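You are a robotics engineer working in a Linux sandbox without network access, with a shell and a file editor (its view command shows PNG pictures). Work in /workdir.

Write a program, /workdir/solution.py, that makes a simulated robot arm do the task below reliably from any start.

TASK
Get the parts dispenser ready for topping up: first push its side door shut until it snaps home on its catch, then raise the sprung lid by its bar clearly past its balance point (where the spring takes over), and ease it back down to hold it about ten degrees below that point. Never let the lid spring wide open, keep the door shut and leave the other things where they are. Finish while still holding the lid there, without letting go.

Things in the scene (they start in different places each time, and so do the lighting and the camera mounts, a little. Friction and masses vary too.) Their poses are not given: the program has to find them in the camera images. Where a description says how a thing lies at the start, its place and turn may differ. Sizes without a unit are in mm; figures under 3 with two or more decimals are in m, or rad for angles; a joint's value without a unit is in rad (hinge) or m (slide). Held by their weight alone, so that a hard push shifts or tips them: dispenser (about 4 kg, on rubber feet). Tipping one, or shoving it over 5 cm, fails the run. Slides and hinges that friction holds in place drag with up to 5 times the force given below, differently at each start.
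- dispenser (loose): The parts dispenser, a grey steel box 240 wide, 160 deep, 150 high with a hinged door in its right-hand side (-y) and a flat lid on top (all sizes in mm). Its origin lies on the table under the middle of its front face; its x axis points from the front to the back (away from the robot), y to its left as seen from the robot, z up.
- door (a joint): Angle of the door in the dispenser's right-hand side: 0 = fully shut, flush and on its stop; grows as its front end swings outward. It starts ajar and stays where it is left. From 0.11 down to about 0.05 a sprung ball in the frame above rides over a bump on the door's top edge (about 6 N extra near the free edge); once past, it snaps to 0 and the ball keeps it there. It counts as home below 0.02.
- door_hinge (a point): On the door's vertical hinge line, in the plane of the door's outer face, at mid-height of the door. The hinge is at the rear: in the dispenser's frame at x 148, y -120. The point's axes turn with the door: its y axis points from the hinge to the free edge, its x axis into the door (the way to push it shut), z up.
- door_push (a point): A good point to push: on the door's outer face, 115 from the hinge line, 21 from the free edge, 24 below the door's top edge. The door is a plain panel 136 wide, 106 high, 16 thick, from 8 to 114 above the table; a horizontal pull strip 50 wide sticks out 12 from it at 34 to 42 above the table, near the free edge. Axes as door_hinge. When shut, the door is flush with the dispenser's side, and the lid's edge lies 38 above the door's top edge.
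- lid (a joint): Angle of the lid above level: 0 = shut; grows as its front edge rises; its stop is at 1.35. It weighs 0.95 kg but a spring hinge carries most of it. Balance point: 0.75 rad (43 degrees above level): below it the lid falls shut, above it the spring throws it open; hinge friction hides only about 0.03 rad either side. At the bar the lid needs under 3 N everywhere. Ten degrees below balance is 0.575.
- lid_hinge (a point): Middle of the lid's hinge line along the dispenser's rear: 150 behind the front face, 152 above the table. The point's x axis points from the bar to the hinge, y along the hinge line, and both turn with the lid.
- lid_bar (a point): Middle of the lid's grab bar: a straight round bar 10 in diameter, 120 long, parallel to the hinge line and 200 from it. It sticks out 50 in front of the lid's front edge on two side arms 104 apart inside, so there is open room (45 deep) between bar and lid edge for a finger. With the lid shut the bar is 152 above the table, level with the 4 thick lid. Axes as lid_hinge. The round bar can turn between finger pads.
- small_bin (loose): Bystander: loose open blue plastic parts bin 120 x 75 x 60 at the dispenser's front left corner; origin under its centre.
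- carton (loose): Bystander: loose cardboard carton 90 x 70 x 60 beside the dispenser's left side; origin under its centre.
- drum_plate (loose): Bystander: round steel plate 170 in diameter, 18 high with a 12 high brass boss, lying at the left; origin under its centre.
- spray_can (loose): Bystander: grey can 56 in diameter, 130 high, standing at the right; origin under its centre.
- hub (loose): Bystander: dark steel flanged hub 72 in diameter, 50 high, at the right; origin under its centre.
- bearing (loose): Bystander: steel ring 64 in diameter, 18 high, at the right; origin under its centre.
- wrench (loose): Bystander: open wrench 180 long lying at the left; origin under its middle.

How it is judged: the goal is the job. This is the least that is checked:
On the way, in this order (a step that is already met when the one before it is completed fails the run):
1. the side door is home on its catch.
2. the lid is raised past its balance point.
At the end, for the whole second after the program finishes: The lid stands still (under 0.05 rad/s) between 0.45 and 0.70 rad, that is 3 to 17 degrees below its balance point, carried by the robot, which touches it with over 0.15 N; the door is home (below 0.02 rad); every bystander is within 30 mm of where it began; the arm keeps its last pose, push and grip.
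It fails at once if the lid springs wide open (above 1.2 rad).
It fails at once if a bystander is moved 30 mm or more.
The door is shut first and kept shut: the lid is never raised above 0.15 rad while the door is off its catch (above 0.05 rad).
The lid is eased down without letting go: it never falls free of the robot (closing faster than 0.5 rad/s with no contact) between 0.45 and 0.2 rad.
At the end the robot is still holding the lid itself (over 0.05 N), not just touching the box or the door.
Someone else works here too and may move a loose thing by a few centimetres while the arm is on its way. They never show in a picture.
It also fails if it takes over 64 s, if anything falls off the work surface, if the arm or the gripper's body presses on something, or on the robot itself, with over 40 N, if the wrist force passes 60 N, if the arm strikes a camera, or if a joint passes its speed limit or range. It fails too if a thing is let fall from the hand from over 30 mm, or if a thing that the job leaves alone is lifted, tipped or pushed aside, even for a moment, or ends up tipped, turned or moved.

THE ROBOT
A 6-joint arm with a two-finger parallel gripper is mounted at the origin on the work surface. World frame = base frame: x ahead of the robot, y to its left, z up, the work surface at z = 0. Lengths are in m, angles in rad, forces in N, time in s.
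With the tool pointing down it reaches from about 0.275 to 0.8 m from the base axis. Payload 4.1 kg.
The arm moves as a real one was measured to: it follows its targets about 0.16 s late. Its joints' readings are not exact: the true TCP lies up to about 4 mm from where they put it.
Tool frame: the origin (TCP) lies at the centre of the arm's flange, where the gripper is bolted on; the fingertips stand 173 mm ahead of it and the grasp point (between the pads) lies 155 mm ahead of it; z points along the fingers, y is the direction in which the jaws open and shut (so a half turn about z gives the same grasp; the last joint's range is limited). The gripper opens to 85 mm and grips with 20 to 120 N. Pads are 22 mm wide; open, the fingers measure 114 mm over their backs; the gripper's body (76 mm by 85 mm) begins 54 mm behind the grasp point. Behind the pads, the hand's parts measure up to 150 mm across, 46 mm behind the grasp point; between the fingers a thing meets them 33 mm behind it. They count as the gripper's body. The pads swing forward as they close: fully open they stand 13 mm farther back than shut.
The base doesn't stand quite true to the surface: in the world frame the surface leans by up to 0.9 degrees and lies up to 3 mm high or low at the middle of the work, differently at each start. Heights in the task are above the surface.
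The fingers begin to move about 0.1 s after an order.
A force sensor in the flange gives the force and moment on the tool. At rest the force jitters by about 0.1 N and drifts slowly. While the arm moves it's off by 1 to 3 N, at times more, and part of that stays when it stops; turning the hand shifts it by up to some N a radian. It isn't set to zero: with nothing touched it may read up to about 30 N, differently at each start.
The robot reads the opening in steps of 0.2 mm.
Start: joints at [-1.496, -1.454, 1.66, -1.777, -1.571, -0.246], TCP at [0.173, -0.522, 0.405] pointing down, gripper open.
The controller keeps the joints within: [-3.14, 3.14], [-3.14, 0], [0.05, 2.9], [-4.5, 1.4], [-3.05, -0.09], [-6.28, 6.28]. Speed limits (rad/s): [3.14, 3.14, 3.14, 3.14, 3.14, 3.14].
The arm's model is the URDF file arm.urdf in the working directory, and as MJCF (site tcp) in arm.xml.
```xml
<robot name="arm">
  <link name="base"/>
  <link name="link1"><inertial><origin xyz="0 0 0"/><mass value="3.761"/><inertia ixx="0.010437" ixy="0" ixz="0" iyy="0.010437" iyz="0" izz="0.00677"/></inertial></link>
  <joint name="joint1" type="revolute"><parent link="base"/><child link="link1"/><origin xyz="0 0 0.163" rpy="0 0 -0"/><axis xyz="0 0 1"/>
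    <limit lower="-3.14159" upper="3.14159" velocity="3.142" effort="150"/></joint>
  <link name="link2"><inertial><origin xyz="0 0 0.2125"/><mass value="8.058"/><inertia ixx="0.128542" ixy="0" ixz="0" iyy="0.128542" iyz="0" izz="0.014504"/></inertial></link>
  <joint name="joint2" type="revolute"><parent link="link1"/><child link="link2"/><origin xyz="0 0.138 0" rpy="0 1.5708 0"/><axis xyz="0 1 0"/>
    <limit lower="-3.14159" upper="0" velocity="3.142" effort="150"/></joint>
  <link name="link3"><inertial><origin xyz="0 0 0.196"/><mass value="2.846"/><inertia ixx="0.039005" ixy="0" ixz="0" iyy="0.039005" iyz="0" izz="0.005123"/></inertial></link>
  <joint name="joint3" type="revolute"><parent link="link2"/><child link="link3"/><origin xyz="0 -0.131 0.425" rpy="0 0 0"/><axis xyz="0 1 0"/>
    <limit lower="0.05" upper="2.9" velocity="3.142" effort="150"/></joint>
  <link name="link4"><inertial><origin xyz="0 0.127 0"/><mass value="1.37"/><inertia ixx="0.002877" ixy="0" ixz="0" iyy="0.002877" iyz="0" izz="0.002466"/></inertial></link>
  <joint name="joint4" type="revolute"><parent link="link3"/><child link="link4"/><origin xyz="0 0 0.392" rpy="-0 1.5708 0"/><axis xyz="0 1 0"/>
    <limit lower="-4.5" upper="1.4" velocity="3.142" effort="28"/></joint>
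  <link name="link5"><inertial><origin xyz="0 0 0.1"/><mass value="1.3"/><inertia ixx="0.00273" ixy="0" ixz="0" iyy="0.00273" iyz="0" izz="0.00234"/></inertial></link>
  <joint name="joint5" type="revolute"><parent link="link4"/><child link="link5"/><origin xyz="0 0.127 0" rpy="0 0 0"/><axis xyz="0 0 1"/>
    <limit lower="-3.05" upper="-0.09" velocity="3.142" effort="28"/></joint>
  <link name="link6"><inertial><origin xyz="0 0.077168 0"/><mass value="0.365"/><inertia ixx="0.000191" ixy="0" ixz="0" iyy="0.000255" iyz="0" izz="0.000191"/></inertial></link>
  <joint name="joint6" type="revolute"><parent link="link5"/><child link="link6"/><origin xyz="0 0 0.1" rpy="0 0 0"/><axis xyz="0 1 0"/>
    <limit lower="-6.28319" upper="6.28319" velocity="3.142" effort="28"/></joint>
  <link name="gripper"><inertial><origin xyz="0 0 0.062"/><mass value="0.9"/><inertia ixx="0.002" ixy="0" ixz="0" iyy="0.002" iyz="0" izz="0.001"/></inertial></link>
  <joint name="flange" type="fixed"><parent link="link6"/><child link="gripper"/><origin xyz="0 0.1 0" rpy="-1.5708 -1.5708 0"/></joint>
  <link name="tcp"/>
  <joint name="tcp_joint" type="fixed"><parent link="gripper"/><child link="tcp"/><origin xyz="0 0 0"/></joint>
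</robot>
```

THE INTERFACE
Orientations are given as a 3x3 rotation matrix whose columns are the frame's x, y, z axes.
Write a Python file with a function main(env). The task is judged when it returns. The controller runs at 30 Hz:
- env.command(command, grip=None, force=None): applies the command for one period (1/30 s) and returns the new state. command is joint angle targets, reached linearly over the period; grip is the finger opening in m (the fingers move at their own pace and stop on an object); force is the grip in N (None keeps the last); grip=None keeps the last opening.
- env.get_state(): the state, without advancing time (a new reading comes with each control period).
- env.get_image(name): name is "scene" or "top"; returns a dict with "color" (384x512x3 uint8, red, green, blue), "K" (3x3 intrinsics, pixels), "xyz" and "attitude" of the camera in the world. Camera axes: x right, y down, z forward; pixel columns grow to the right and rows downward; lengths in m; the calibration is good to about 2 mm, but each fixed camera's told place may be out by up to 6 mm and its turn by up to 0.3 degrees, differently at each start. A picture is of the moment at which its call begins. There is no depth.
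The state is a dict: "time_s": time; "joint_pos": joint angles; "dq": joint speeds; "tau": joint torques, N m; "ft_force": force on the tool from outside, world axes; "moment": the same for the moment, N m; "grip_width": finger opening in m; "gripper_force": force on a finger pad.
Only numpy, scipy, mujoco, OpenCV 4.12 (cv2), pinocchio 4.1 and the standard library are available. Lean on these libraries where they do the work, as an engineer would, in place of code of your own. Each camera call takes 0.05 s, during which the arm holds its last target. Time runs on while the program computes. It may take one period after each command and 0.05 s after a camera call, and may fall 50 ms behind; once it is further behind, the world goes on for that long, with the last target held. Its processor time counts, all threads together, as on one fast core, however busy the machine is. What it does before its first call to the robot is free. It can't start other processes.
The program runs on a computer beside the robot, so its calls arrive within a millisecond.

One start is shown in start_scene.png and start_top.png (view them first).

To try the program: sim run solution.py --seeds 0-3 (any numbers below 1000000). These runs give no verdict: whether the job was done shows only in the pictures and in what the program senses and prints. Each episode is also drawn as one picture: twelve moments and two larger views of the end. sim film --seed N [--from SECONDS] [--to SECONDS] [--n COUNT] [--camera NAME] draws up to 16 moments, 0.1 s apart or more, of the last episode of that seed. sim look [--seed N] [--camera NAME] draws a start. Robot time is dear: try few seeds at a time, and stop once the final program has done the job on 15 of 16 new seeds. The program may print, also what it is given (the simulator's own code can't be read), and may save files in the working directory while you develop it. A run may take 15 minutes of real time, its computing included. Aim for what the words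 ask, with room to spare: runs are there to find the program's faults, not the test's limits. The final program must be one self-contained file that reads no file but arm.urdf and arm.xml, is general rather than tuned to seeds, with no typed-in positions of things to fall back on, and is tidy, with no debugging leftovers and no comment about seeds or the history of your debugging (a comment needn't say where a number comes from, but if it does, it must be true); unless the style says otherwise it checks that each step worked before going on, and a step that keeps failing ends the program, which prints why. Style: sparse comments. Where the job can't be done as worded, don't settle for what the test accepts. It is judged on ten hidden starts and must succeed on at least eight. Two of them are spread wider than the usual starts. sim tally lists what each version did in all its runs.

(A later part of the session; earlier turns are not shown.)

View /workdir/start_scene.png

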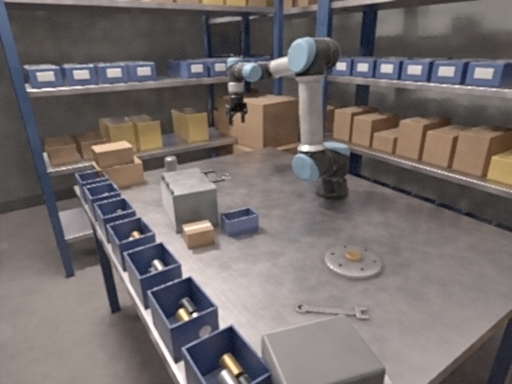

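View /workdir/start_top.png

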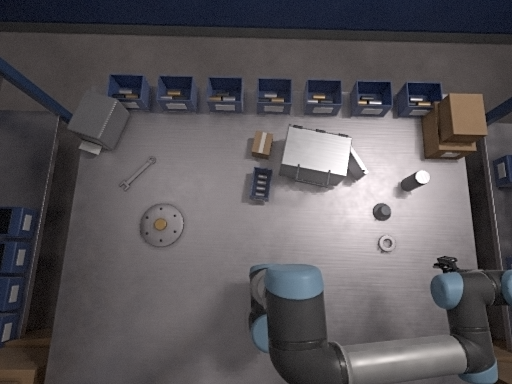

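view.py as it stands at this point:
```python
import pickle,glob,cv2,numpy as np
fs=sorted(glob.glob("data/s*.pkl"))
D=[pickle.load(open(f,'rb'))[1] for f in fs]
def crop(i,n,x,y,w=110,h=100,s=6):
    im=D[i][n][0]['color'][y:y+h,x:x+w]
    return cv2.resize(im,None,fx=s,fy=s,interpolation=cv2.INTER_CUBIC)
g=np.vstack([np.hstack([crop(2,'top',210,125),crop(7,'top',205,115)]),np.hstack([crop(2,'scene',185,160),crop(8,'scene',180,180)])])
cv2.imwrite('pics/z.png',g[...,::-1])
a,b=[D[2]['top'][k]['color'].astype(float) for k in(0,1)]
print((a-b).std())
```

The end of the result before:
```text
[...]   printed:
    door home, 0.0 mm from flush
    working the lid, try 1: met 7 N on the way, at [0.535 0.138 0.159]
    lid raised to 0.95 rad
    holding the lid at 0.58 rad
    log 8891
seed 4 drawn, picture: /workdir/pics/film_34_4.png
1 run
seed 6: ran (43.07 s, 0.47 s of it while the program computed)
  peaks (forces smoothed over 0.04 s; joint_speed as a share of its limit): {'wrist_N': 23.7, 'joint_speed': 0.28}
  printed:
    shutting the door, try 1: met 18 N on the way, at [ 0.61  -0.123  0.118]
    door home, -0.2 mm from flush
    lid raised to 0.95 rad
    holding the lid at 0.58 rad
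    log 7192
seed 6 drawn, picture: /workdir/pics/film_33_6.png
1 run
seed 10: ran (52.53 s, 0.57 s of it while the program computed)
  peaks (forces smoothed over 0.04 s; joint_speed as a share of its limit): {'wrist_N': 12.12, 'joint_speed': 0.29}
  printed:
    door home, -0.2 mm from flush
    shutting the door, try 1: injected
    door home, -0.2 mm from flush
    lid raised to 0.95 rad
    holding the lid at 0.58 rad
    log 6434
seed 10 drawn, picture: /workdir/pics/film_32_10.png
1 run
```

```bash
cd /workdir; sed -n '1,35p;165,420p' solution.py
```

```bash
cd /workdir; sim run solution.py --seeds 100-107 | tee out1.txt | grep -v drawn
```

```text
"""Shut the dispenser's side door, raise its lid past balance and hold it ten degrees below."""
from collections import deque

import cv2
import mujoco
import numpy as np
from scipy.spatial.transform import Rotation

DT = 1 / 30
TRIES = 3
FAR = (0.73, 0.83)
UP = np.array([0.0, 0.0, 1.0])

# Gripper
TIP, PAD_HALF, BAR_DEPTH = 0.173, 0.011, 0.022
DOWN = np.array([[0.0, 1, 0], [1, 0, 0], [0, 0, -1]])
BAR_OPENING, BAR_GRIP = 0.040, 30.0

# Dispenser, in its own frame
LID_Z, LID_RADIUS, BAR_DIAMETER = 0.152, 0.200, 0.010
BAR = np.array([-0.050, 0.0, LID_Z])
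DOOR_HINGE, DOOR_TOP = np.array([0.148, -0.120]), 0.114
PUSH_RADIUS, PUSH_Z, FRAME_Z, HOVER_Z = 0.112, 0.096, 0.132, 0.205
LOOKOUT = np.array([0.03, -0.23, HOVER_Z])
LID_PEAK, LID_HOLD = 0.95, 0.575

# Dark lines in the lid's plane (bar, side arms, hinge knuckles) and the lid's outline
DARK_LINES = ([((-0.05, -0.06), (-0.05, 0.06))]
              + [((-0.05, y), (0.0, y)) for y in (-0.056, 0.056)]
              + [((0.15, y - 0.018), (0.15, y + 0.018)) for y in (-0.085, 0.0, 0.085)])
LID_EDGES = ([((0.0, a), (0.0, b)) for a, b in ((-0.11, -0.065), (-0.045, 0.045), (0.065, 0.11))]
             + [((x, y), (x + 0.065, y)) for x in (0.005, 0.075) for y in (-0.118, 0.118)])


class StepFailed(Exception):
        angles = np.arange(0.1, 1.5, 0.01)

        def along(image, radii, depth):
            points = to_world(pose, door_point(angles[:, None], radii, depth, DOOR_TOP))
            return top.sample(image, top.pixels(points))

        outside, strip, inside = (along(top.light, np.linspace(0.06, 0.13, 15), d).mean(1)
                                  for d in (-0.005, 0.008, 0.021))
        bump = along(top.dark, np.linspace(0.118, 0.126, 3), 0.009).max(1)
        return angles[np.argmax(bump + 2 * (strip - np.maximum(outside, inside)))]

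    def track(self):
        """Best pose near the known one, and how well it matches."""
        views = self.views()
        pose, match = search(views, (1, 1), to_world(self.pose, [0.05, 0, 0])[:2], 120,
                             self.pose[2] + np.radians(np.arange(-21, 22, 3)))
        poses = np.array([refine(views, p, [0.008, 0.008, 0.04]) for p in (pose, self.pose)])
        return poses[sum(v.score(poses) for v in views).argmax()], match

    def distance(self, pose):
        return np.linalg.norm(to_world(pose, View.DARK) - to_world(self.pose, View.DARK), axis=1).max()

    def moved(self):
        return self.distance(self.track()[0]) > 0.006

    def update(self):
        pose, match = self.track()
        if match < 0.2:
            raise StepFailed(f"cannot see the shut lid (match {match:.2f})")
        if self.distance(pose) > 0.006:
            print(f"the dispenser has moved by {self.distance(pose) * 1000:.0f} mm")
            self.pose = pose


class Arm:
    """Cartesian control of the fingertips: `p` and `R` are the commanded pose."""

    def __init__(self, env):
        self.env = env
        self.model = mujoco.MjModel.from_xml_path("arm.xml")
        self.data = mujoco.MjData(self.model)
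        self.site = self.model.site("tcp").id
        self.state = env.get_state()
        self.q = np.array(self.state["joint_pos"])
        self.p, self.R = self.fk(self.q)
        self.bias = np.array(self.state["ft_force"])

    def fk(self, q):
        self.data.qpos[:] = q
        mujoco.mj_kinematics(self.model, self.data)
        mujoco.mj_comPos(self.model, self.data)
        R = self.data.site_xmat[self.site].reshape(3, 3).copy()
        return self.data.site_xpos[self.site] + TIP * R[:, 2], R

    def ik(self, p, R):
        q, J = self.q.copy(), np.zeros((6, 6))
        for _ in range(20):
            now, turned = self.fk(q)
            error = np.r_[p - now, Rotation.from_matrix(R @ turned.T).as_rotvec()]
            if np.abs(error).max() < 1e-6:
                low, high = self.model.jnt_range.T
                if np.all((low < q) & (q < high)) and np.abs(q - self.q).max() < 2.5 * DT:
                    return q
                break
            mujoco.mj_jac(self.model, self.data, J[:3], J[3:], now, self.model.site_bodyid[self.site])
            q += np.linalg.solve(J.T @ J + 1e-6 * np.eye(6), J.T @ error)
        raise StepFailed(f"cannot reach {np.round(p, 3)}")

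    @property
    def tip(self):
        return self.fk(self.state["joint_pos"])[0]

    @property
    def force(self):
        return self.state["ft_force"] - self.bias

    @property
    def pad_load(self):
        """Force on a single loaded pad: the gripper reports half of it."""
        return 2 * self.state["gripper_force"]

    def facing(self, R):
        """R or its half turn about the fingers, whichever is nearer."""
        return R if R[:, 1] @ self.R[:, 1] > 0 else R * [-1, -1, 1]

    def step(self, p, R=None):
        R = self.R if R is None else R
        self.q = self.ik(p, R)
        self.p, self.R = np.array(p), R
        self.state = self.env.command(self.q)

    def grip(self, width, force=None):
        self.state = self.env.command(self.q, grip=width, force=force)

    def wait(self, duration):
        for _ in range(round(duration / DT)):
            self.step(self.p)

    def tare(self):
        readings = []
        for _ in range(4):
            self.step(self.p)
            readings.append(self.state["ft_force"])
        self.bias = np.mean(readings, 0)

    def back_to(self, q):
        while (gap := np.abs(q - self.q).max()) > 1e-9:
            self.q = self.q + (q - self.q) * min(1.0, 1.5 * DT / gap)
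            self.state = self.env.command(self.q)
        self.p, self.R = self.fk(self.q)
        self.wait(0.3)

    def follow(self, path, limit):
        """Run through (p, R) poses and come to rest; on a force over `limit`, back off and fail."""
        trail = deque([self.q], maxlen=12)
        for p, R in path + path[-1:] * 6:
            self.step(p, R)
            trail.append(self.q)
            force = np.linalg.norm(self.force)
            if force > limit:
                where = self.tip
                self.back_to(trail[0])
                raise StepFailed(f"met {force:.0f} N on the way, at {np.round(where, 3)}")

    def move(self, p, R=None, speed=0.25, limit=20.0):
        spin = Rotation.from_matrix((self.R if R is None else R) @ self.R.T).as_rotvec()
        duration = 0.3 + max(np.linalg.norm(p - self.p) / speed, np.linalg.norm(spin) / 0.8)
        self.follow([(self.p + s * (p - self.p), Rotation.from_rotvec(s * spin).as_matrix() @ self.R)
                     for s in ease(duration)], limit)

    def rise(self):
        self.move(np.r_[self.p[:2], max(self.p[2], HOVER_Z)], speed=0.2)

    def descend(self, z, slow_below):
        self.move(np.r_[self.p[:2], slow_below], speed=0.1, limit=10.0)
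        self.move(np.r_[self.p[:2], z], speed=0.025, limit=7.0)

    def creep(self, direction, reach, speed):
        """Advance slowly, yielding the distance gone, until the caller stops."""
        start = self.p
        for distance in np.arange(0, reach, speed * DT):
            self.step(start + distance * direction)
            yield distance
        raise StepFailed(f"felt nothing within {reach * 1000:.0f} mm")

    def ease_off(self, direction):
        self.step(self.p - direction * ((self.p - self.tip) @ direction + 0.002))
        self.wait(0.2)

    def touch(self, direction, reach):
        """Where the fingers first meet something."""
        self.tare()
        for _ in self.creep(direction, reach, 0.01):
            if self.pad_load > 1.5 or -self.force @ direction > 6.0:
                contact = self.tip
                self.ease_off(direction)
                return contact


def hover(arm, eyes, point, R):
    """Stand above a point of the dispenser, following it if it was moved meanwhile."""
    def go():
        arm.move(to_world(eyes.pose, [*point[:2], HOVER_Z]), arm.facing(turn("z", eyes.pose[2]) @ R), limit=25.0)

    arm.rise()
    go()
    if eyes.moved():
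        # The arm may be hiding the lid, so step aside before trusting a new pose.
        arm.move(to_world(eyes.pose, LOOKOUT), limit=25.0)
        eyes.update()
        go()
    arm.tare()


def push_over_catch(arm, inward, extra):
    """Push with at most `extra` over the door's drag; returns whether the snap was felt.

    The push ends once the catch's load has come and gone: pressing on the stop would slide the box.
    """
    drag, rise = min(arm.pad_load, 4.0), None
    for distance in arm.creep(inward, 0.045, 0.012):
        # The wrist reading is less sure than the pads', and only matters if the pads miss the door.
        load = max(arm.pad_load, -arm.force @ inward - 4.0)
        if rise is None:
            if load > drag + 3.5:
                rise = distance
        elif load < 0.5 or load > drag + extra or distance - rise > 0.011:
            break
    snapped = arm.pad_load < 0.5
    arm.ease_off(inward)
    return snapped


def shut_door(arm, eyes, attempt):
    # The shut fingers lean outward, which keeps the hand off the lid; their inner edge pushes.
    lean = turn("x", np.radians(20))
    edge = lean @ [0, PAD_HALF, 0]

    def pusher(angle, z=PUSH_Z):
        return door_point(angle, PUSH_RADIUS, 0.0, z) - edge

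    wide, near = eyes.door_angle + 0.35 + 0.1 * attempt, 0.25
    # Near the end of the arm's reach the hand also leans back toward the robot.
    pitch = np.interp(np.linalg.norm(to_world(eyes.pose, pusher(wide))[:2]), FAR, (0.0, 0.45))
    arm.grip(0.0, 60.0)
    hover(arm, eyes, pusher(wide), lean @ turn("y", -pitch) @ DOWN)
    arm.descend(pusher(wide)[2], slow_below=DOOR_TOP + 0.018)
    if eyes.moved():
        raise StepFailed("the dispenser was moved")
    arm.tare()
    pose = eyes.pose
    inward = turn("z", pose[2])[:, 1]
    arm.follow([(to_world(pose, pusher(wide + s * (near - wide))), arm.R)
                for s in ease(0.5 + 2.2 * (wide - near))], limit=12.0)
    snapped = push_over_catch(arm, inward, 9.0 + attempt)

    # Home means flush: feel the door, then the frame above it.
    door = arm.touch(inward, 0.015)
    clear = door - 0.007 * inward
    arm.move(clear)
    arm.move(clear + (FRAME_Z - PUSH_Z) * UP, speed=0.1)
    frame = arm.touch(inward, 0.025)
    arm.move(arm.p - 0.025 * inward, speed=0.1)
    proud = (frame - door) @ inward
    if abs(proud) > 0.002:
        raise StepFailed(f"the door is {proud * 1000:.1f} mm from flush")
    if not snapped and eyes.moved():
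        raise StepFailed("no snap, and the dispenser was moved")
    print(f"door home, {proud * 1000:.1f} mm from flush")


class Lid:
    """Grips the bar and swings the lid, giving way to forces that would shift the box."""
    GIVE, DEADBAND, LIMIT = 0.0005, 2.0, 20.0
    ROLL = 0.004  # the turning bar rolls down the pads, m per rad

    def __init__(self, arm, eyes):
        self.arm, self.eyes = arm, eyes
        self.back = self.side = self.centre = self.target = None

    @property
    def held(self):
        state = self.arm.state
        return abs(state["grip_width"] - BAR_DIAMETER) < 0.004 and state["gripper_force"] > BAR_GRIP / 2

    @property
    def angle(self):
        spoke = self.arm.tip - self.centre
        return np.arctan2(spoke[2], -spoke @ self.back)

    def grasp(self, attempt):
        arm, eyes = self.arm, self.eyes
        arm.grip(BAR_OPENING, BAR_GRIP)
        arm.wait(0.4)
        point = BAR + [(0.0, -0.008, 0.008)[attempt], 0, -BAR_DEPTH]
        hover(arm, eyes, point, DOWN)
```

```text
seed 100: ran (37.36 s, 0.06 s of it while the program computed)
  peaks (forces smoothed over 0.04 s; joint_speed as a share of its limit): {'wrist_N': 9.18, 'joint_speed': 0.27}
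  printed:
    door home, 0.0 mm from flush
    lid raised to 0.95 rad
    holding the lid at 0.58 rad
seed 101: ran (36.58 s, 0.07 s of it while the program computed)
  peaks (forces smoothed over 0.04 s; joint_speed as a share of its limit): {'wrist_N': 8.99, 'joint_speed': 0.29}
  printed:
    door home, 0.1 mm from flush
    lid raised to 0.95 rad
    holding the lid at 0.58 rad
seed 102: ran (35.94 s, 0.07 s of it while the program computed)
  peaks (forces smoothed over 0.04 s; joint_speed as a share of its limit): {'wrist_N': 9.1, 'joint_speed': 0.35}
  printed:
    door home, -0.3 mm from flush
    lid raised to 0.95 rad
    holding the lid at 0.58 rad
seed 103: ran (36.62 s, 0.05 s of it while the program computed)
  peaks (forces smoothed over 0.04 s; joint_speed as a share of its limit): {'wrist_N': 8.42, 'joint_speed': 0.39}
  printed:
    door home, 0.1 mm from flush
    lid raised to 0.95 rad
    holding the lid at 0.58 rad
seed 104: ran (36.1 s, 0.07 s of it while the program computed)
  peaks (forces smoothed over 0.04 s; joint_speed as a share of its limit): {'wrist_N': 9.67, 'joint_speed': 0.27}
  printed:
    door home, -0.3 mm from flush
    lid raised to 0.95 rad
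    holding the lid at 0.58 rad
seed 105: ran (36.95 s, 0.05 s of it while the program computed)
  peaks (forces smoothed over 0.04 s; joint_speed as a share of its limit): {'wrist_N': 9.95, 'joint_speed': 0.27}
  printed:
    door home, 0.1 mm from flush
    lid raised to 0.95 rad
    holding the lid at 0.58 rad
seed 106: ran (37.36 s, 0.06 s of it while the program computed)
  peaks (forces smoothed over 0.04 s; joint_speed as a share of its limit): {'wrist_N': 9.73, 'joint_speed': 0.3}
  printed:
    door home, -0.3 mm from flush
    lid raised to 0.95 rad
    holding the lid at 0.58 rad
seed 107: ran (37.3 s, 0.17 s of it while the program computed)
  peaks (forces smoothed over 0.04 s; joint_speed as a share of its limit): {'wrist_N': 9.34, 'joint_speed': 0.28}
  printed:
    door home, 0.1 mm from flush
    lid raised to 0.95 rad
    holding the lid at 0.58 rad
8 run
```

```bash
cd /workdir; sim run solution.py --seeds 108-115 | tee out2.txt | grep -v drawn; python3 - <<'E'
import re,cv2,numpy as np
fs=re.findall(r'picture: (\S+)',open('out1.txt').read()+open('out2.txt').read()); print(len(fs))
T=[]
for f in fs:
    im=cv2.imread(f); a=im[675:,600:][60:330,150:420]; b=im[675:,:600][60:330,170:470]
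    t=np.hstack([b,a]); cv2.putText(t,f.split('_')[-1][:-4],(4,18),0,.6,(0,255,255),2); T.append(t)
while len(T)%3: T.append(T[0]*0)
cv2.imwrite('pics/z.png',np.vstack([np.hstack(T[i:i+3]) for i in range(0,len(T),3)]))
E
```

View /workdir/pics/z.png

```text
seed 108: ran (36.17 s, 0.07 s of it while the program computed)
  peaks (forces smoothed over 0.04 s; joint_speed as a share of its limit): {'wrist_N': 10.76, 'joint_speed': 0.36}
  printed:
    door home, -0.3 mm from flush
    lid raised to 0.95 rad
    holding the lid at 0.58 rad
seed 109: ran (36.71 s, 0.07 s of it while the program computed)
  peaks (forces smoothed over 0.04 s; joint_speed as a share of its limit): {'wrist_N': 8.83, 'joint_speed': 0.27}
  printed:
    door home, 0.4 mm from flush
    lid raised to 0.95 rad
    holding the lid at 0.58 rad
seed 110: ran (35.86 s, 0.06 s of it while the program computed)
  peaks (forces smoothed over 0.04 s; joint_speed as a share of its limit): {'wrist_N': 7.48, 'joint_speed': 0.25}
  printed:
    door home, 0.1 mm from flush
    lid raised to 0.95 rad
    holding the lid at 0.58 rad
seed 111: ran (36.93 s, 0.07 s of it while the program computed)
  peaks (forces smoothed over 0.04 s; joint_speed as a share of its limit): {'wrist_N': 7.59, 'joint_speed': 0.27}
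  printed:
    door home, 0.1 mm from flush
    lid raised to 0.95 rad
    holding the lid at 0.58 rad
seed 112: ran (36.37 s, 0.07 s of it while the program computed)
  peaks (forces smoothed over 0.04 s; joint_speed as a share of its limit): {'wrist_N': 9.13, 'joint_speed': 0.32}
  printed:
    door home, 0.1 mm from flush
    lid raised to 0.95 rad
    holding the lid at 0.58 rad
seed 113: ran (36.49 s, 0.06 s of it while the program computed)
  peaks (forces smoothed over 0.04 s; joint_speed as a share of its limit): {'wrist_N': 8.95, 'joint_speed': 0.33}
  printed:
    door home, -0.2 mm from flush
    lid raised to 0.95 rad
    holding the lid at 0.58 rad
seed 114: ran (36.49 s, 0.06 s of it while the program computed)
  peaks (forces smoothed over 0.04 s; joint_speed as a share of its limit): {'wrist_N': 8.6, 'joint_speed': 0.26}
  printed:
    door home, 0.4 mm from flush
    lid raised to 0.95 rad
    holding the lid at 0.58 rad
seed 115: ran (36.27 s, 0.07 s of it while the program computed)
  peaks (forces smoothed over 0.04 s; joint_speed as a share of its limit): {'wrist_N': 9.97, 'joint_speed': 0.31}
  printed:
    door home, 0.1 mm from flush
    lid raised to 0.95 rad
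    holding the lid at 0.58 rad
8 run
16
```

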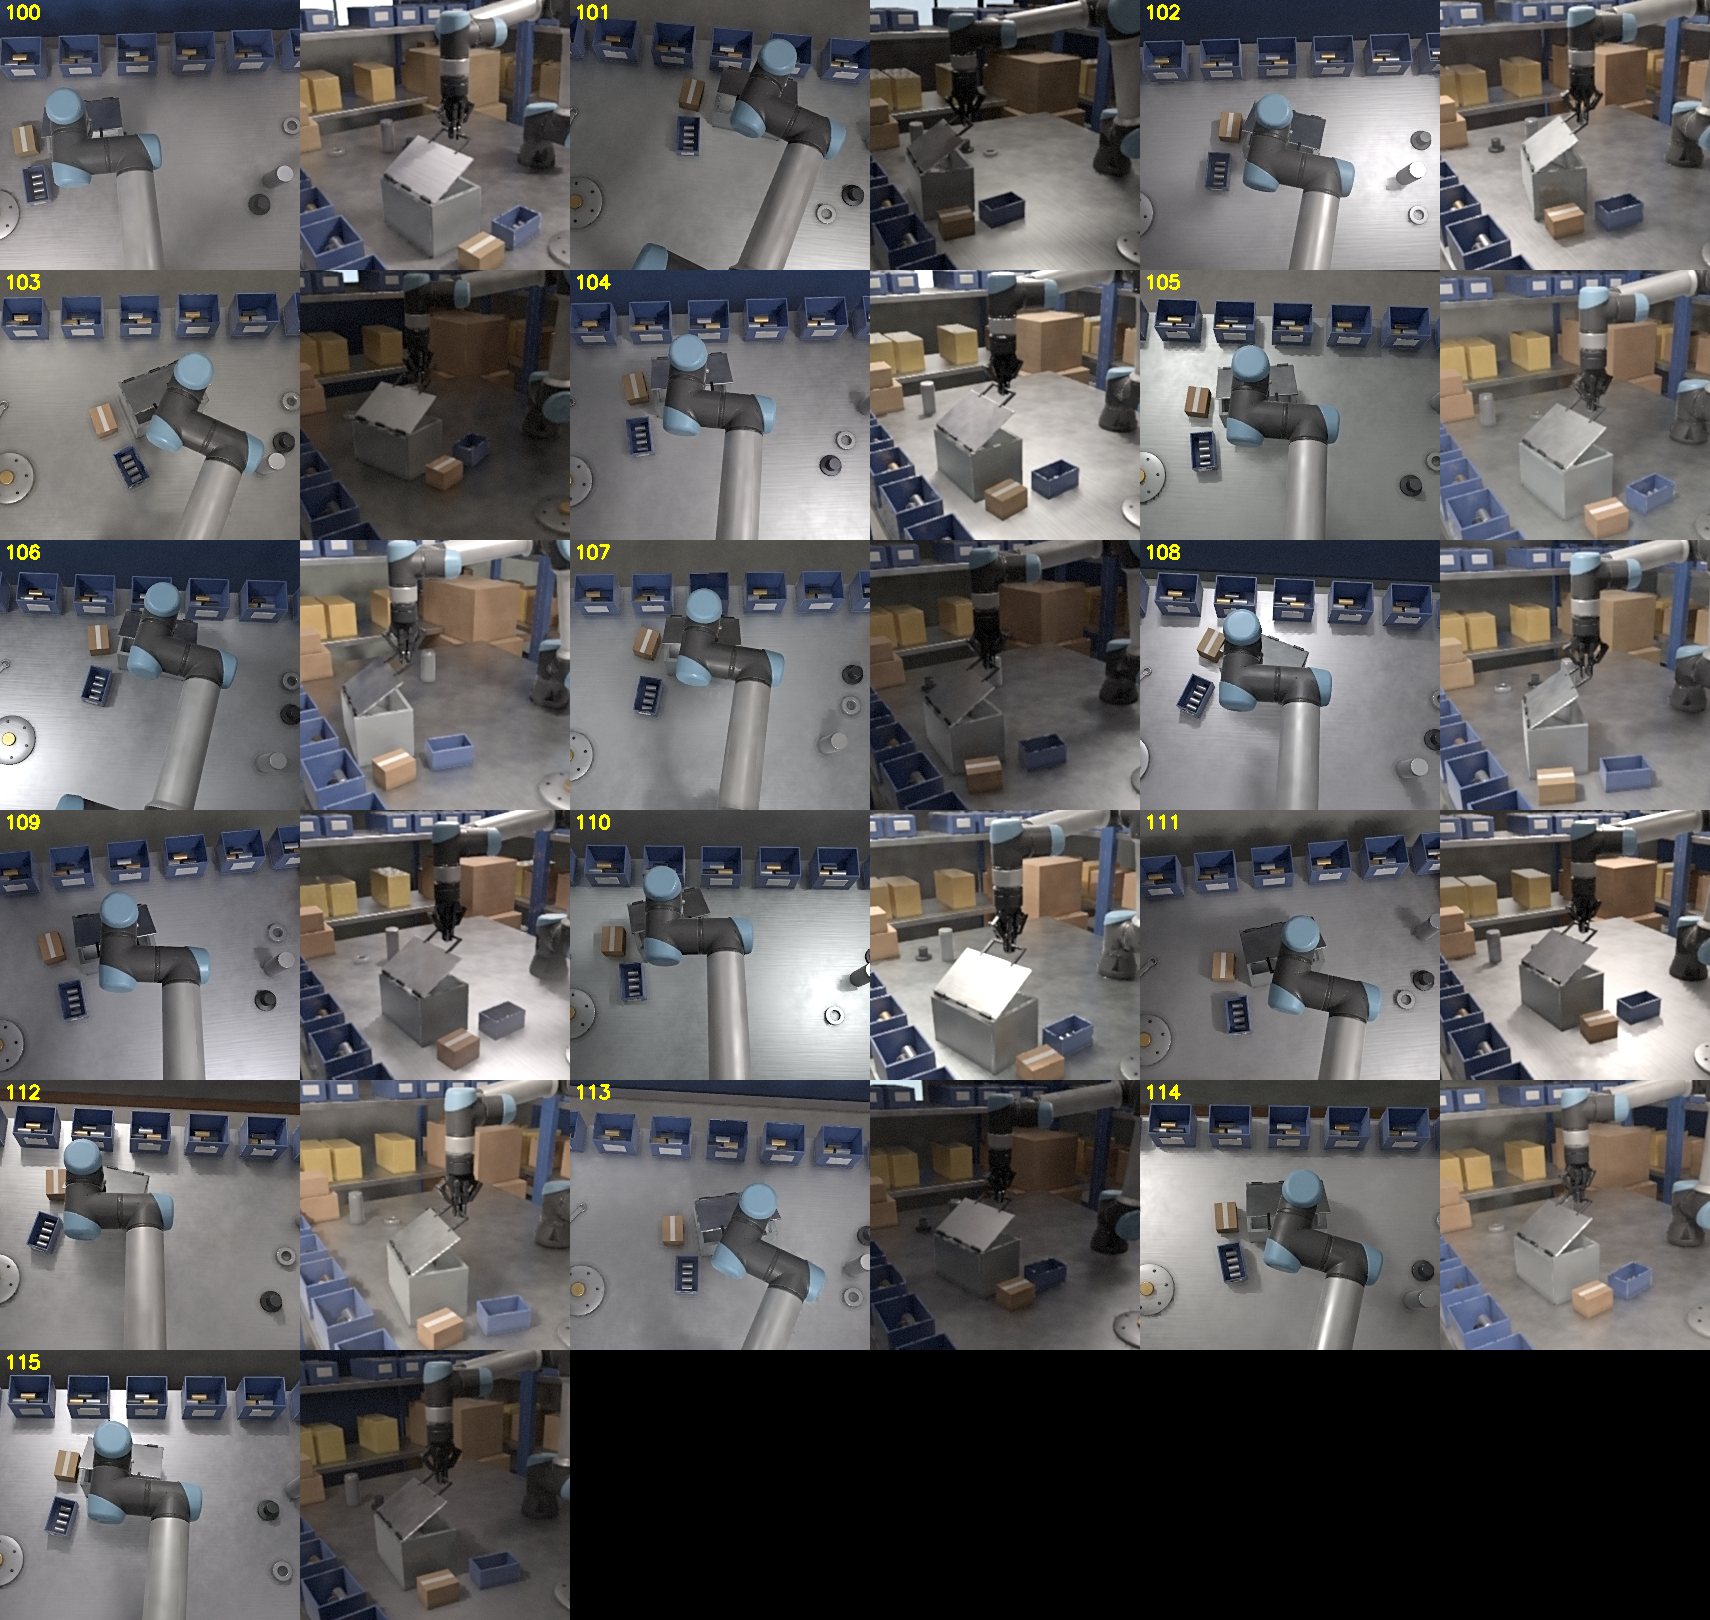

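```bash
cd /workdir; sim film --seed 103 --camera top --from 0 --to 22 --n 12 | tee f.txt; cp $(grep -oP '/workdir/\S+png' f.txt | tail -1) pics/z2.png; python3 - <<'E'
import re,cv2,numpy as np
fs=re.findall(r'picture: (\S+)',open('out1.txt').read()+open('out2.txt').read())
T=[]
for f in fs:
    im=cv2.imread(f); a=im[:225,:300]; b=im[450:675,900:1200]
    ga,gb=[cv2.cvtColor(x,cv2.COLOR_BGR2GRAY).astype(float) for x in(a,b)]; k=128/np.median(ga)
    T.append(cv2.resize(np.clip(np.dstack([gb,gb,ga])*k,0,255).astype(np.uint8)[60:200,50:250],None,fx=2,fy=2,interpolation=cv2.INTER_CUBIC))
cv2.imwrite('pics/z.png',np.vstack([np.hstack(T[i:i+4]) for i in range(0,16,4)]))
E
sim tally solution.py | tail -20
```

View /workdir/pics/z2.png

View /workdir/pics/z.png

```text
picture: /workdir/pics/part_0_103.png
version 1, grab.py: 16 runs, on seeds 0-15; peak wrist force 0 N, highest fall 0 mm, largest shift of a thing to be left alone 0 mm
version 2, dev.py: 2 runs, on seeds 0-1; peak wrist force 19 N, highest fall 0 mm, largest shift of a thing to be left alone 0 mm
version 3, dev.py: 6 runs, on seeds 2,5,8,10-11,14; peak wrist force 21 N, highest fall 0 mm, largest shift of a thing to be left alone 3 mm
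version 4, dev.py: 4 runs, on seeds 3,9-10,15; peak wrist force 10 N, highest fall 0 mm, largest shift of a thing to be left alone 0 mm
version 5, devA.py: 1 runs, on seeds 8; peak wrist force 10 N, highest fall 0 mm, largest shift of a thing to be left alone 0 mm
version 6, devB.py: 1 runs, on seeds 10; peak wrist force 13 N, highest fall 0 mm, largest shift of a thing to be left alone 0 mm
version 7, devC.py: 1 runs, on seeds 4; peak wrist force 39 N, highest fall 0 mm, largest shift of a thing to be left alone 0 mm
version 8, devC.py: 1 runs, on seeds 4; peak wrist force 12 N, highest fall 0 mm, largest shift of a thing to be left alone 0 mm
version 9, devD.py: 1 runs, on seeds 6; peak wrist force 24 N, highest fall 0 mm, largest shift of a thing to be left alone 0 mm
version 10, devB.py: 1 runs, on seeds 10; peak wrist force 12 N, highest fall 0 mm, largest shift of a thing to be left alone 0 mm
version 11, solution.py as it stands: 16 runs, on seeds 100-115; peak wrist force 11 N, highest fall 0 mm, largest shift of a thing to be left alone 0 mm
```

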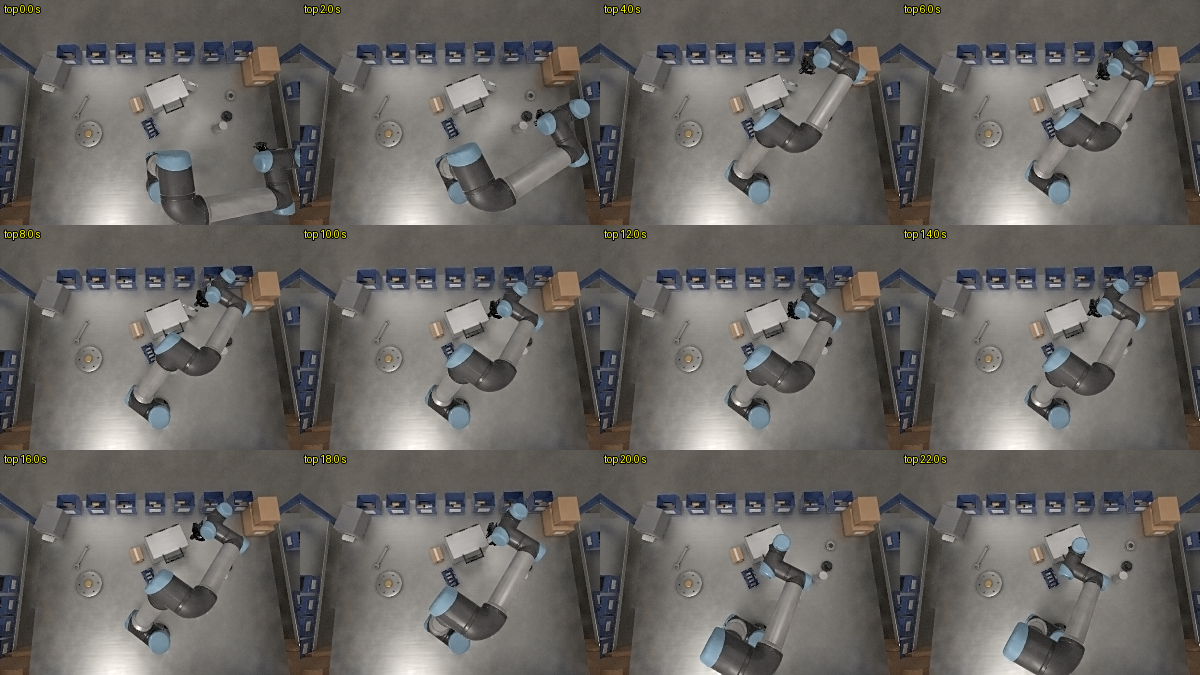

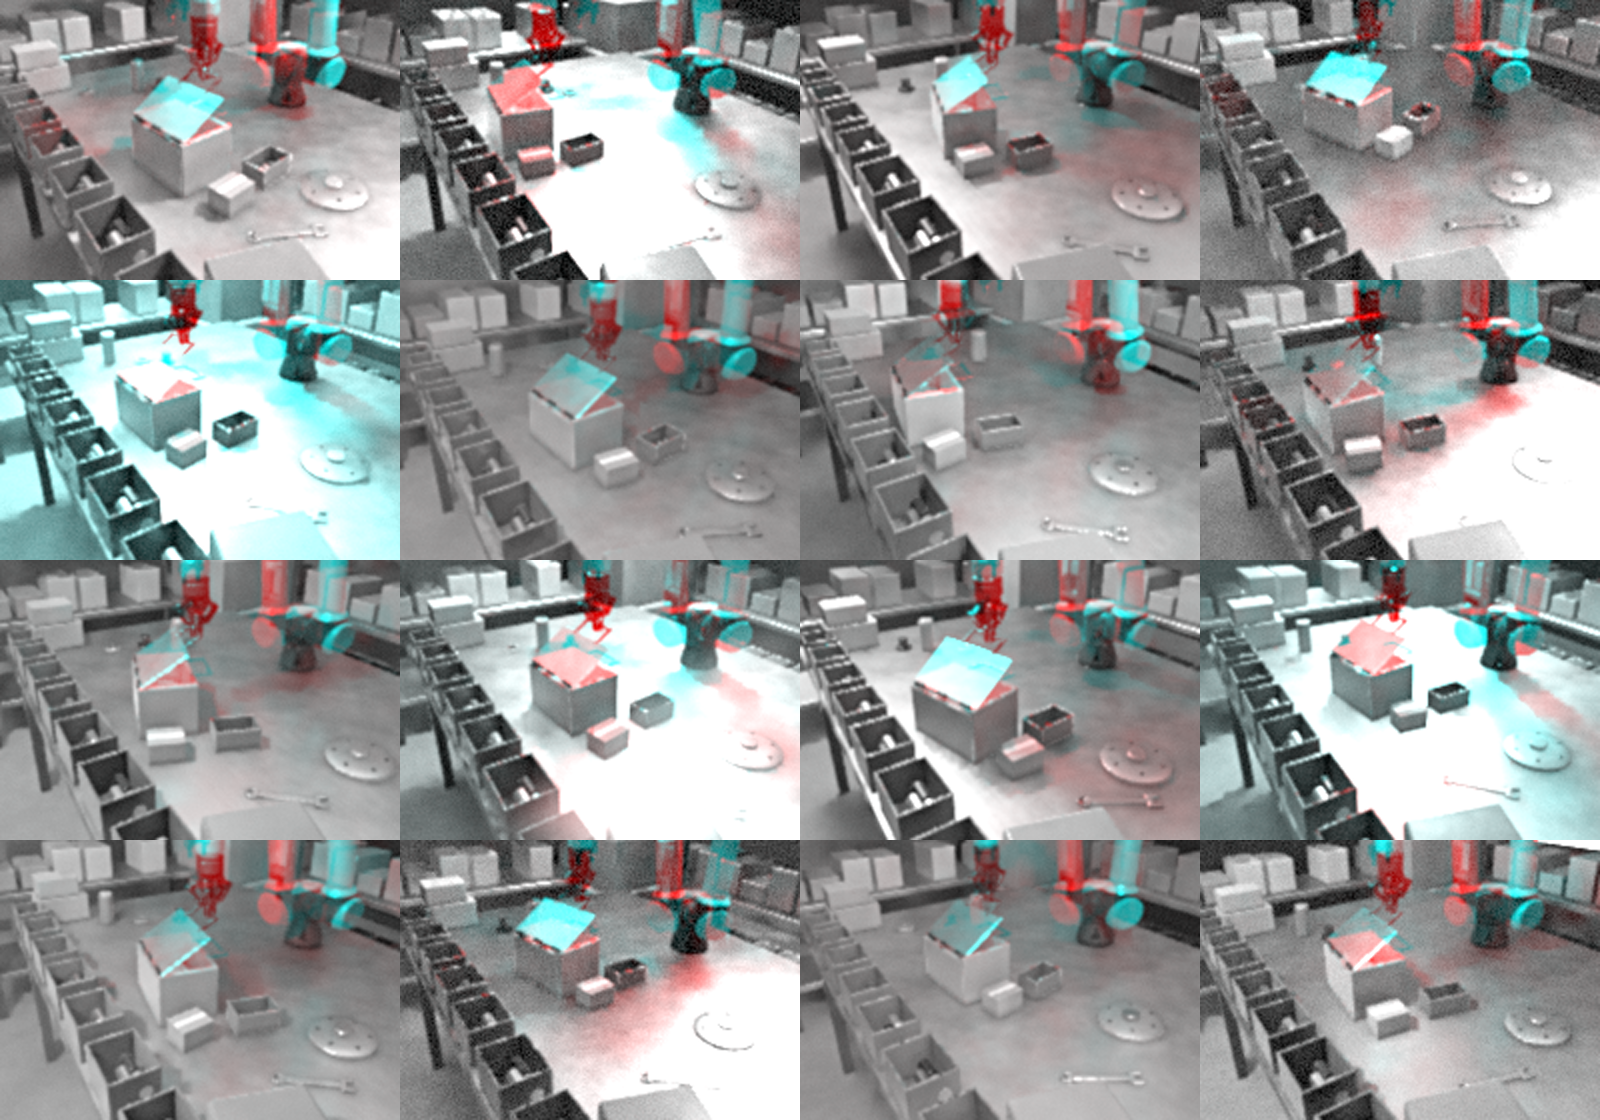

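```bash
cd /workdir; mkdir -p scratch; for f in *.py *.txt data; do [ "$f" = solution.py ] || mv "$f" scratch/; done; rm -rf __pycache__; ls; sim tally solution.py | tail -1
```

```text
arm.urdf
arm.xml
pics
scratch
solution.py
start_scene.png
start_top.png
version 11, solution.py as it stands: 16 runs, on seeds 100-115; peak wrist force 11 N, highest fall 0 mm, largest shift of a thing to be left alone 0 mm
```

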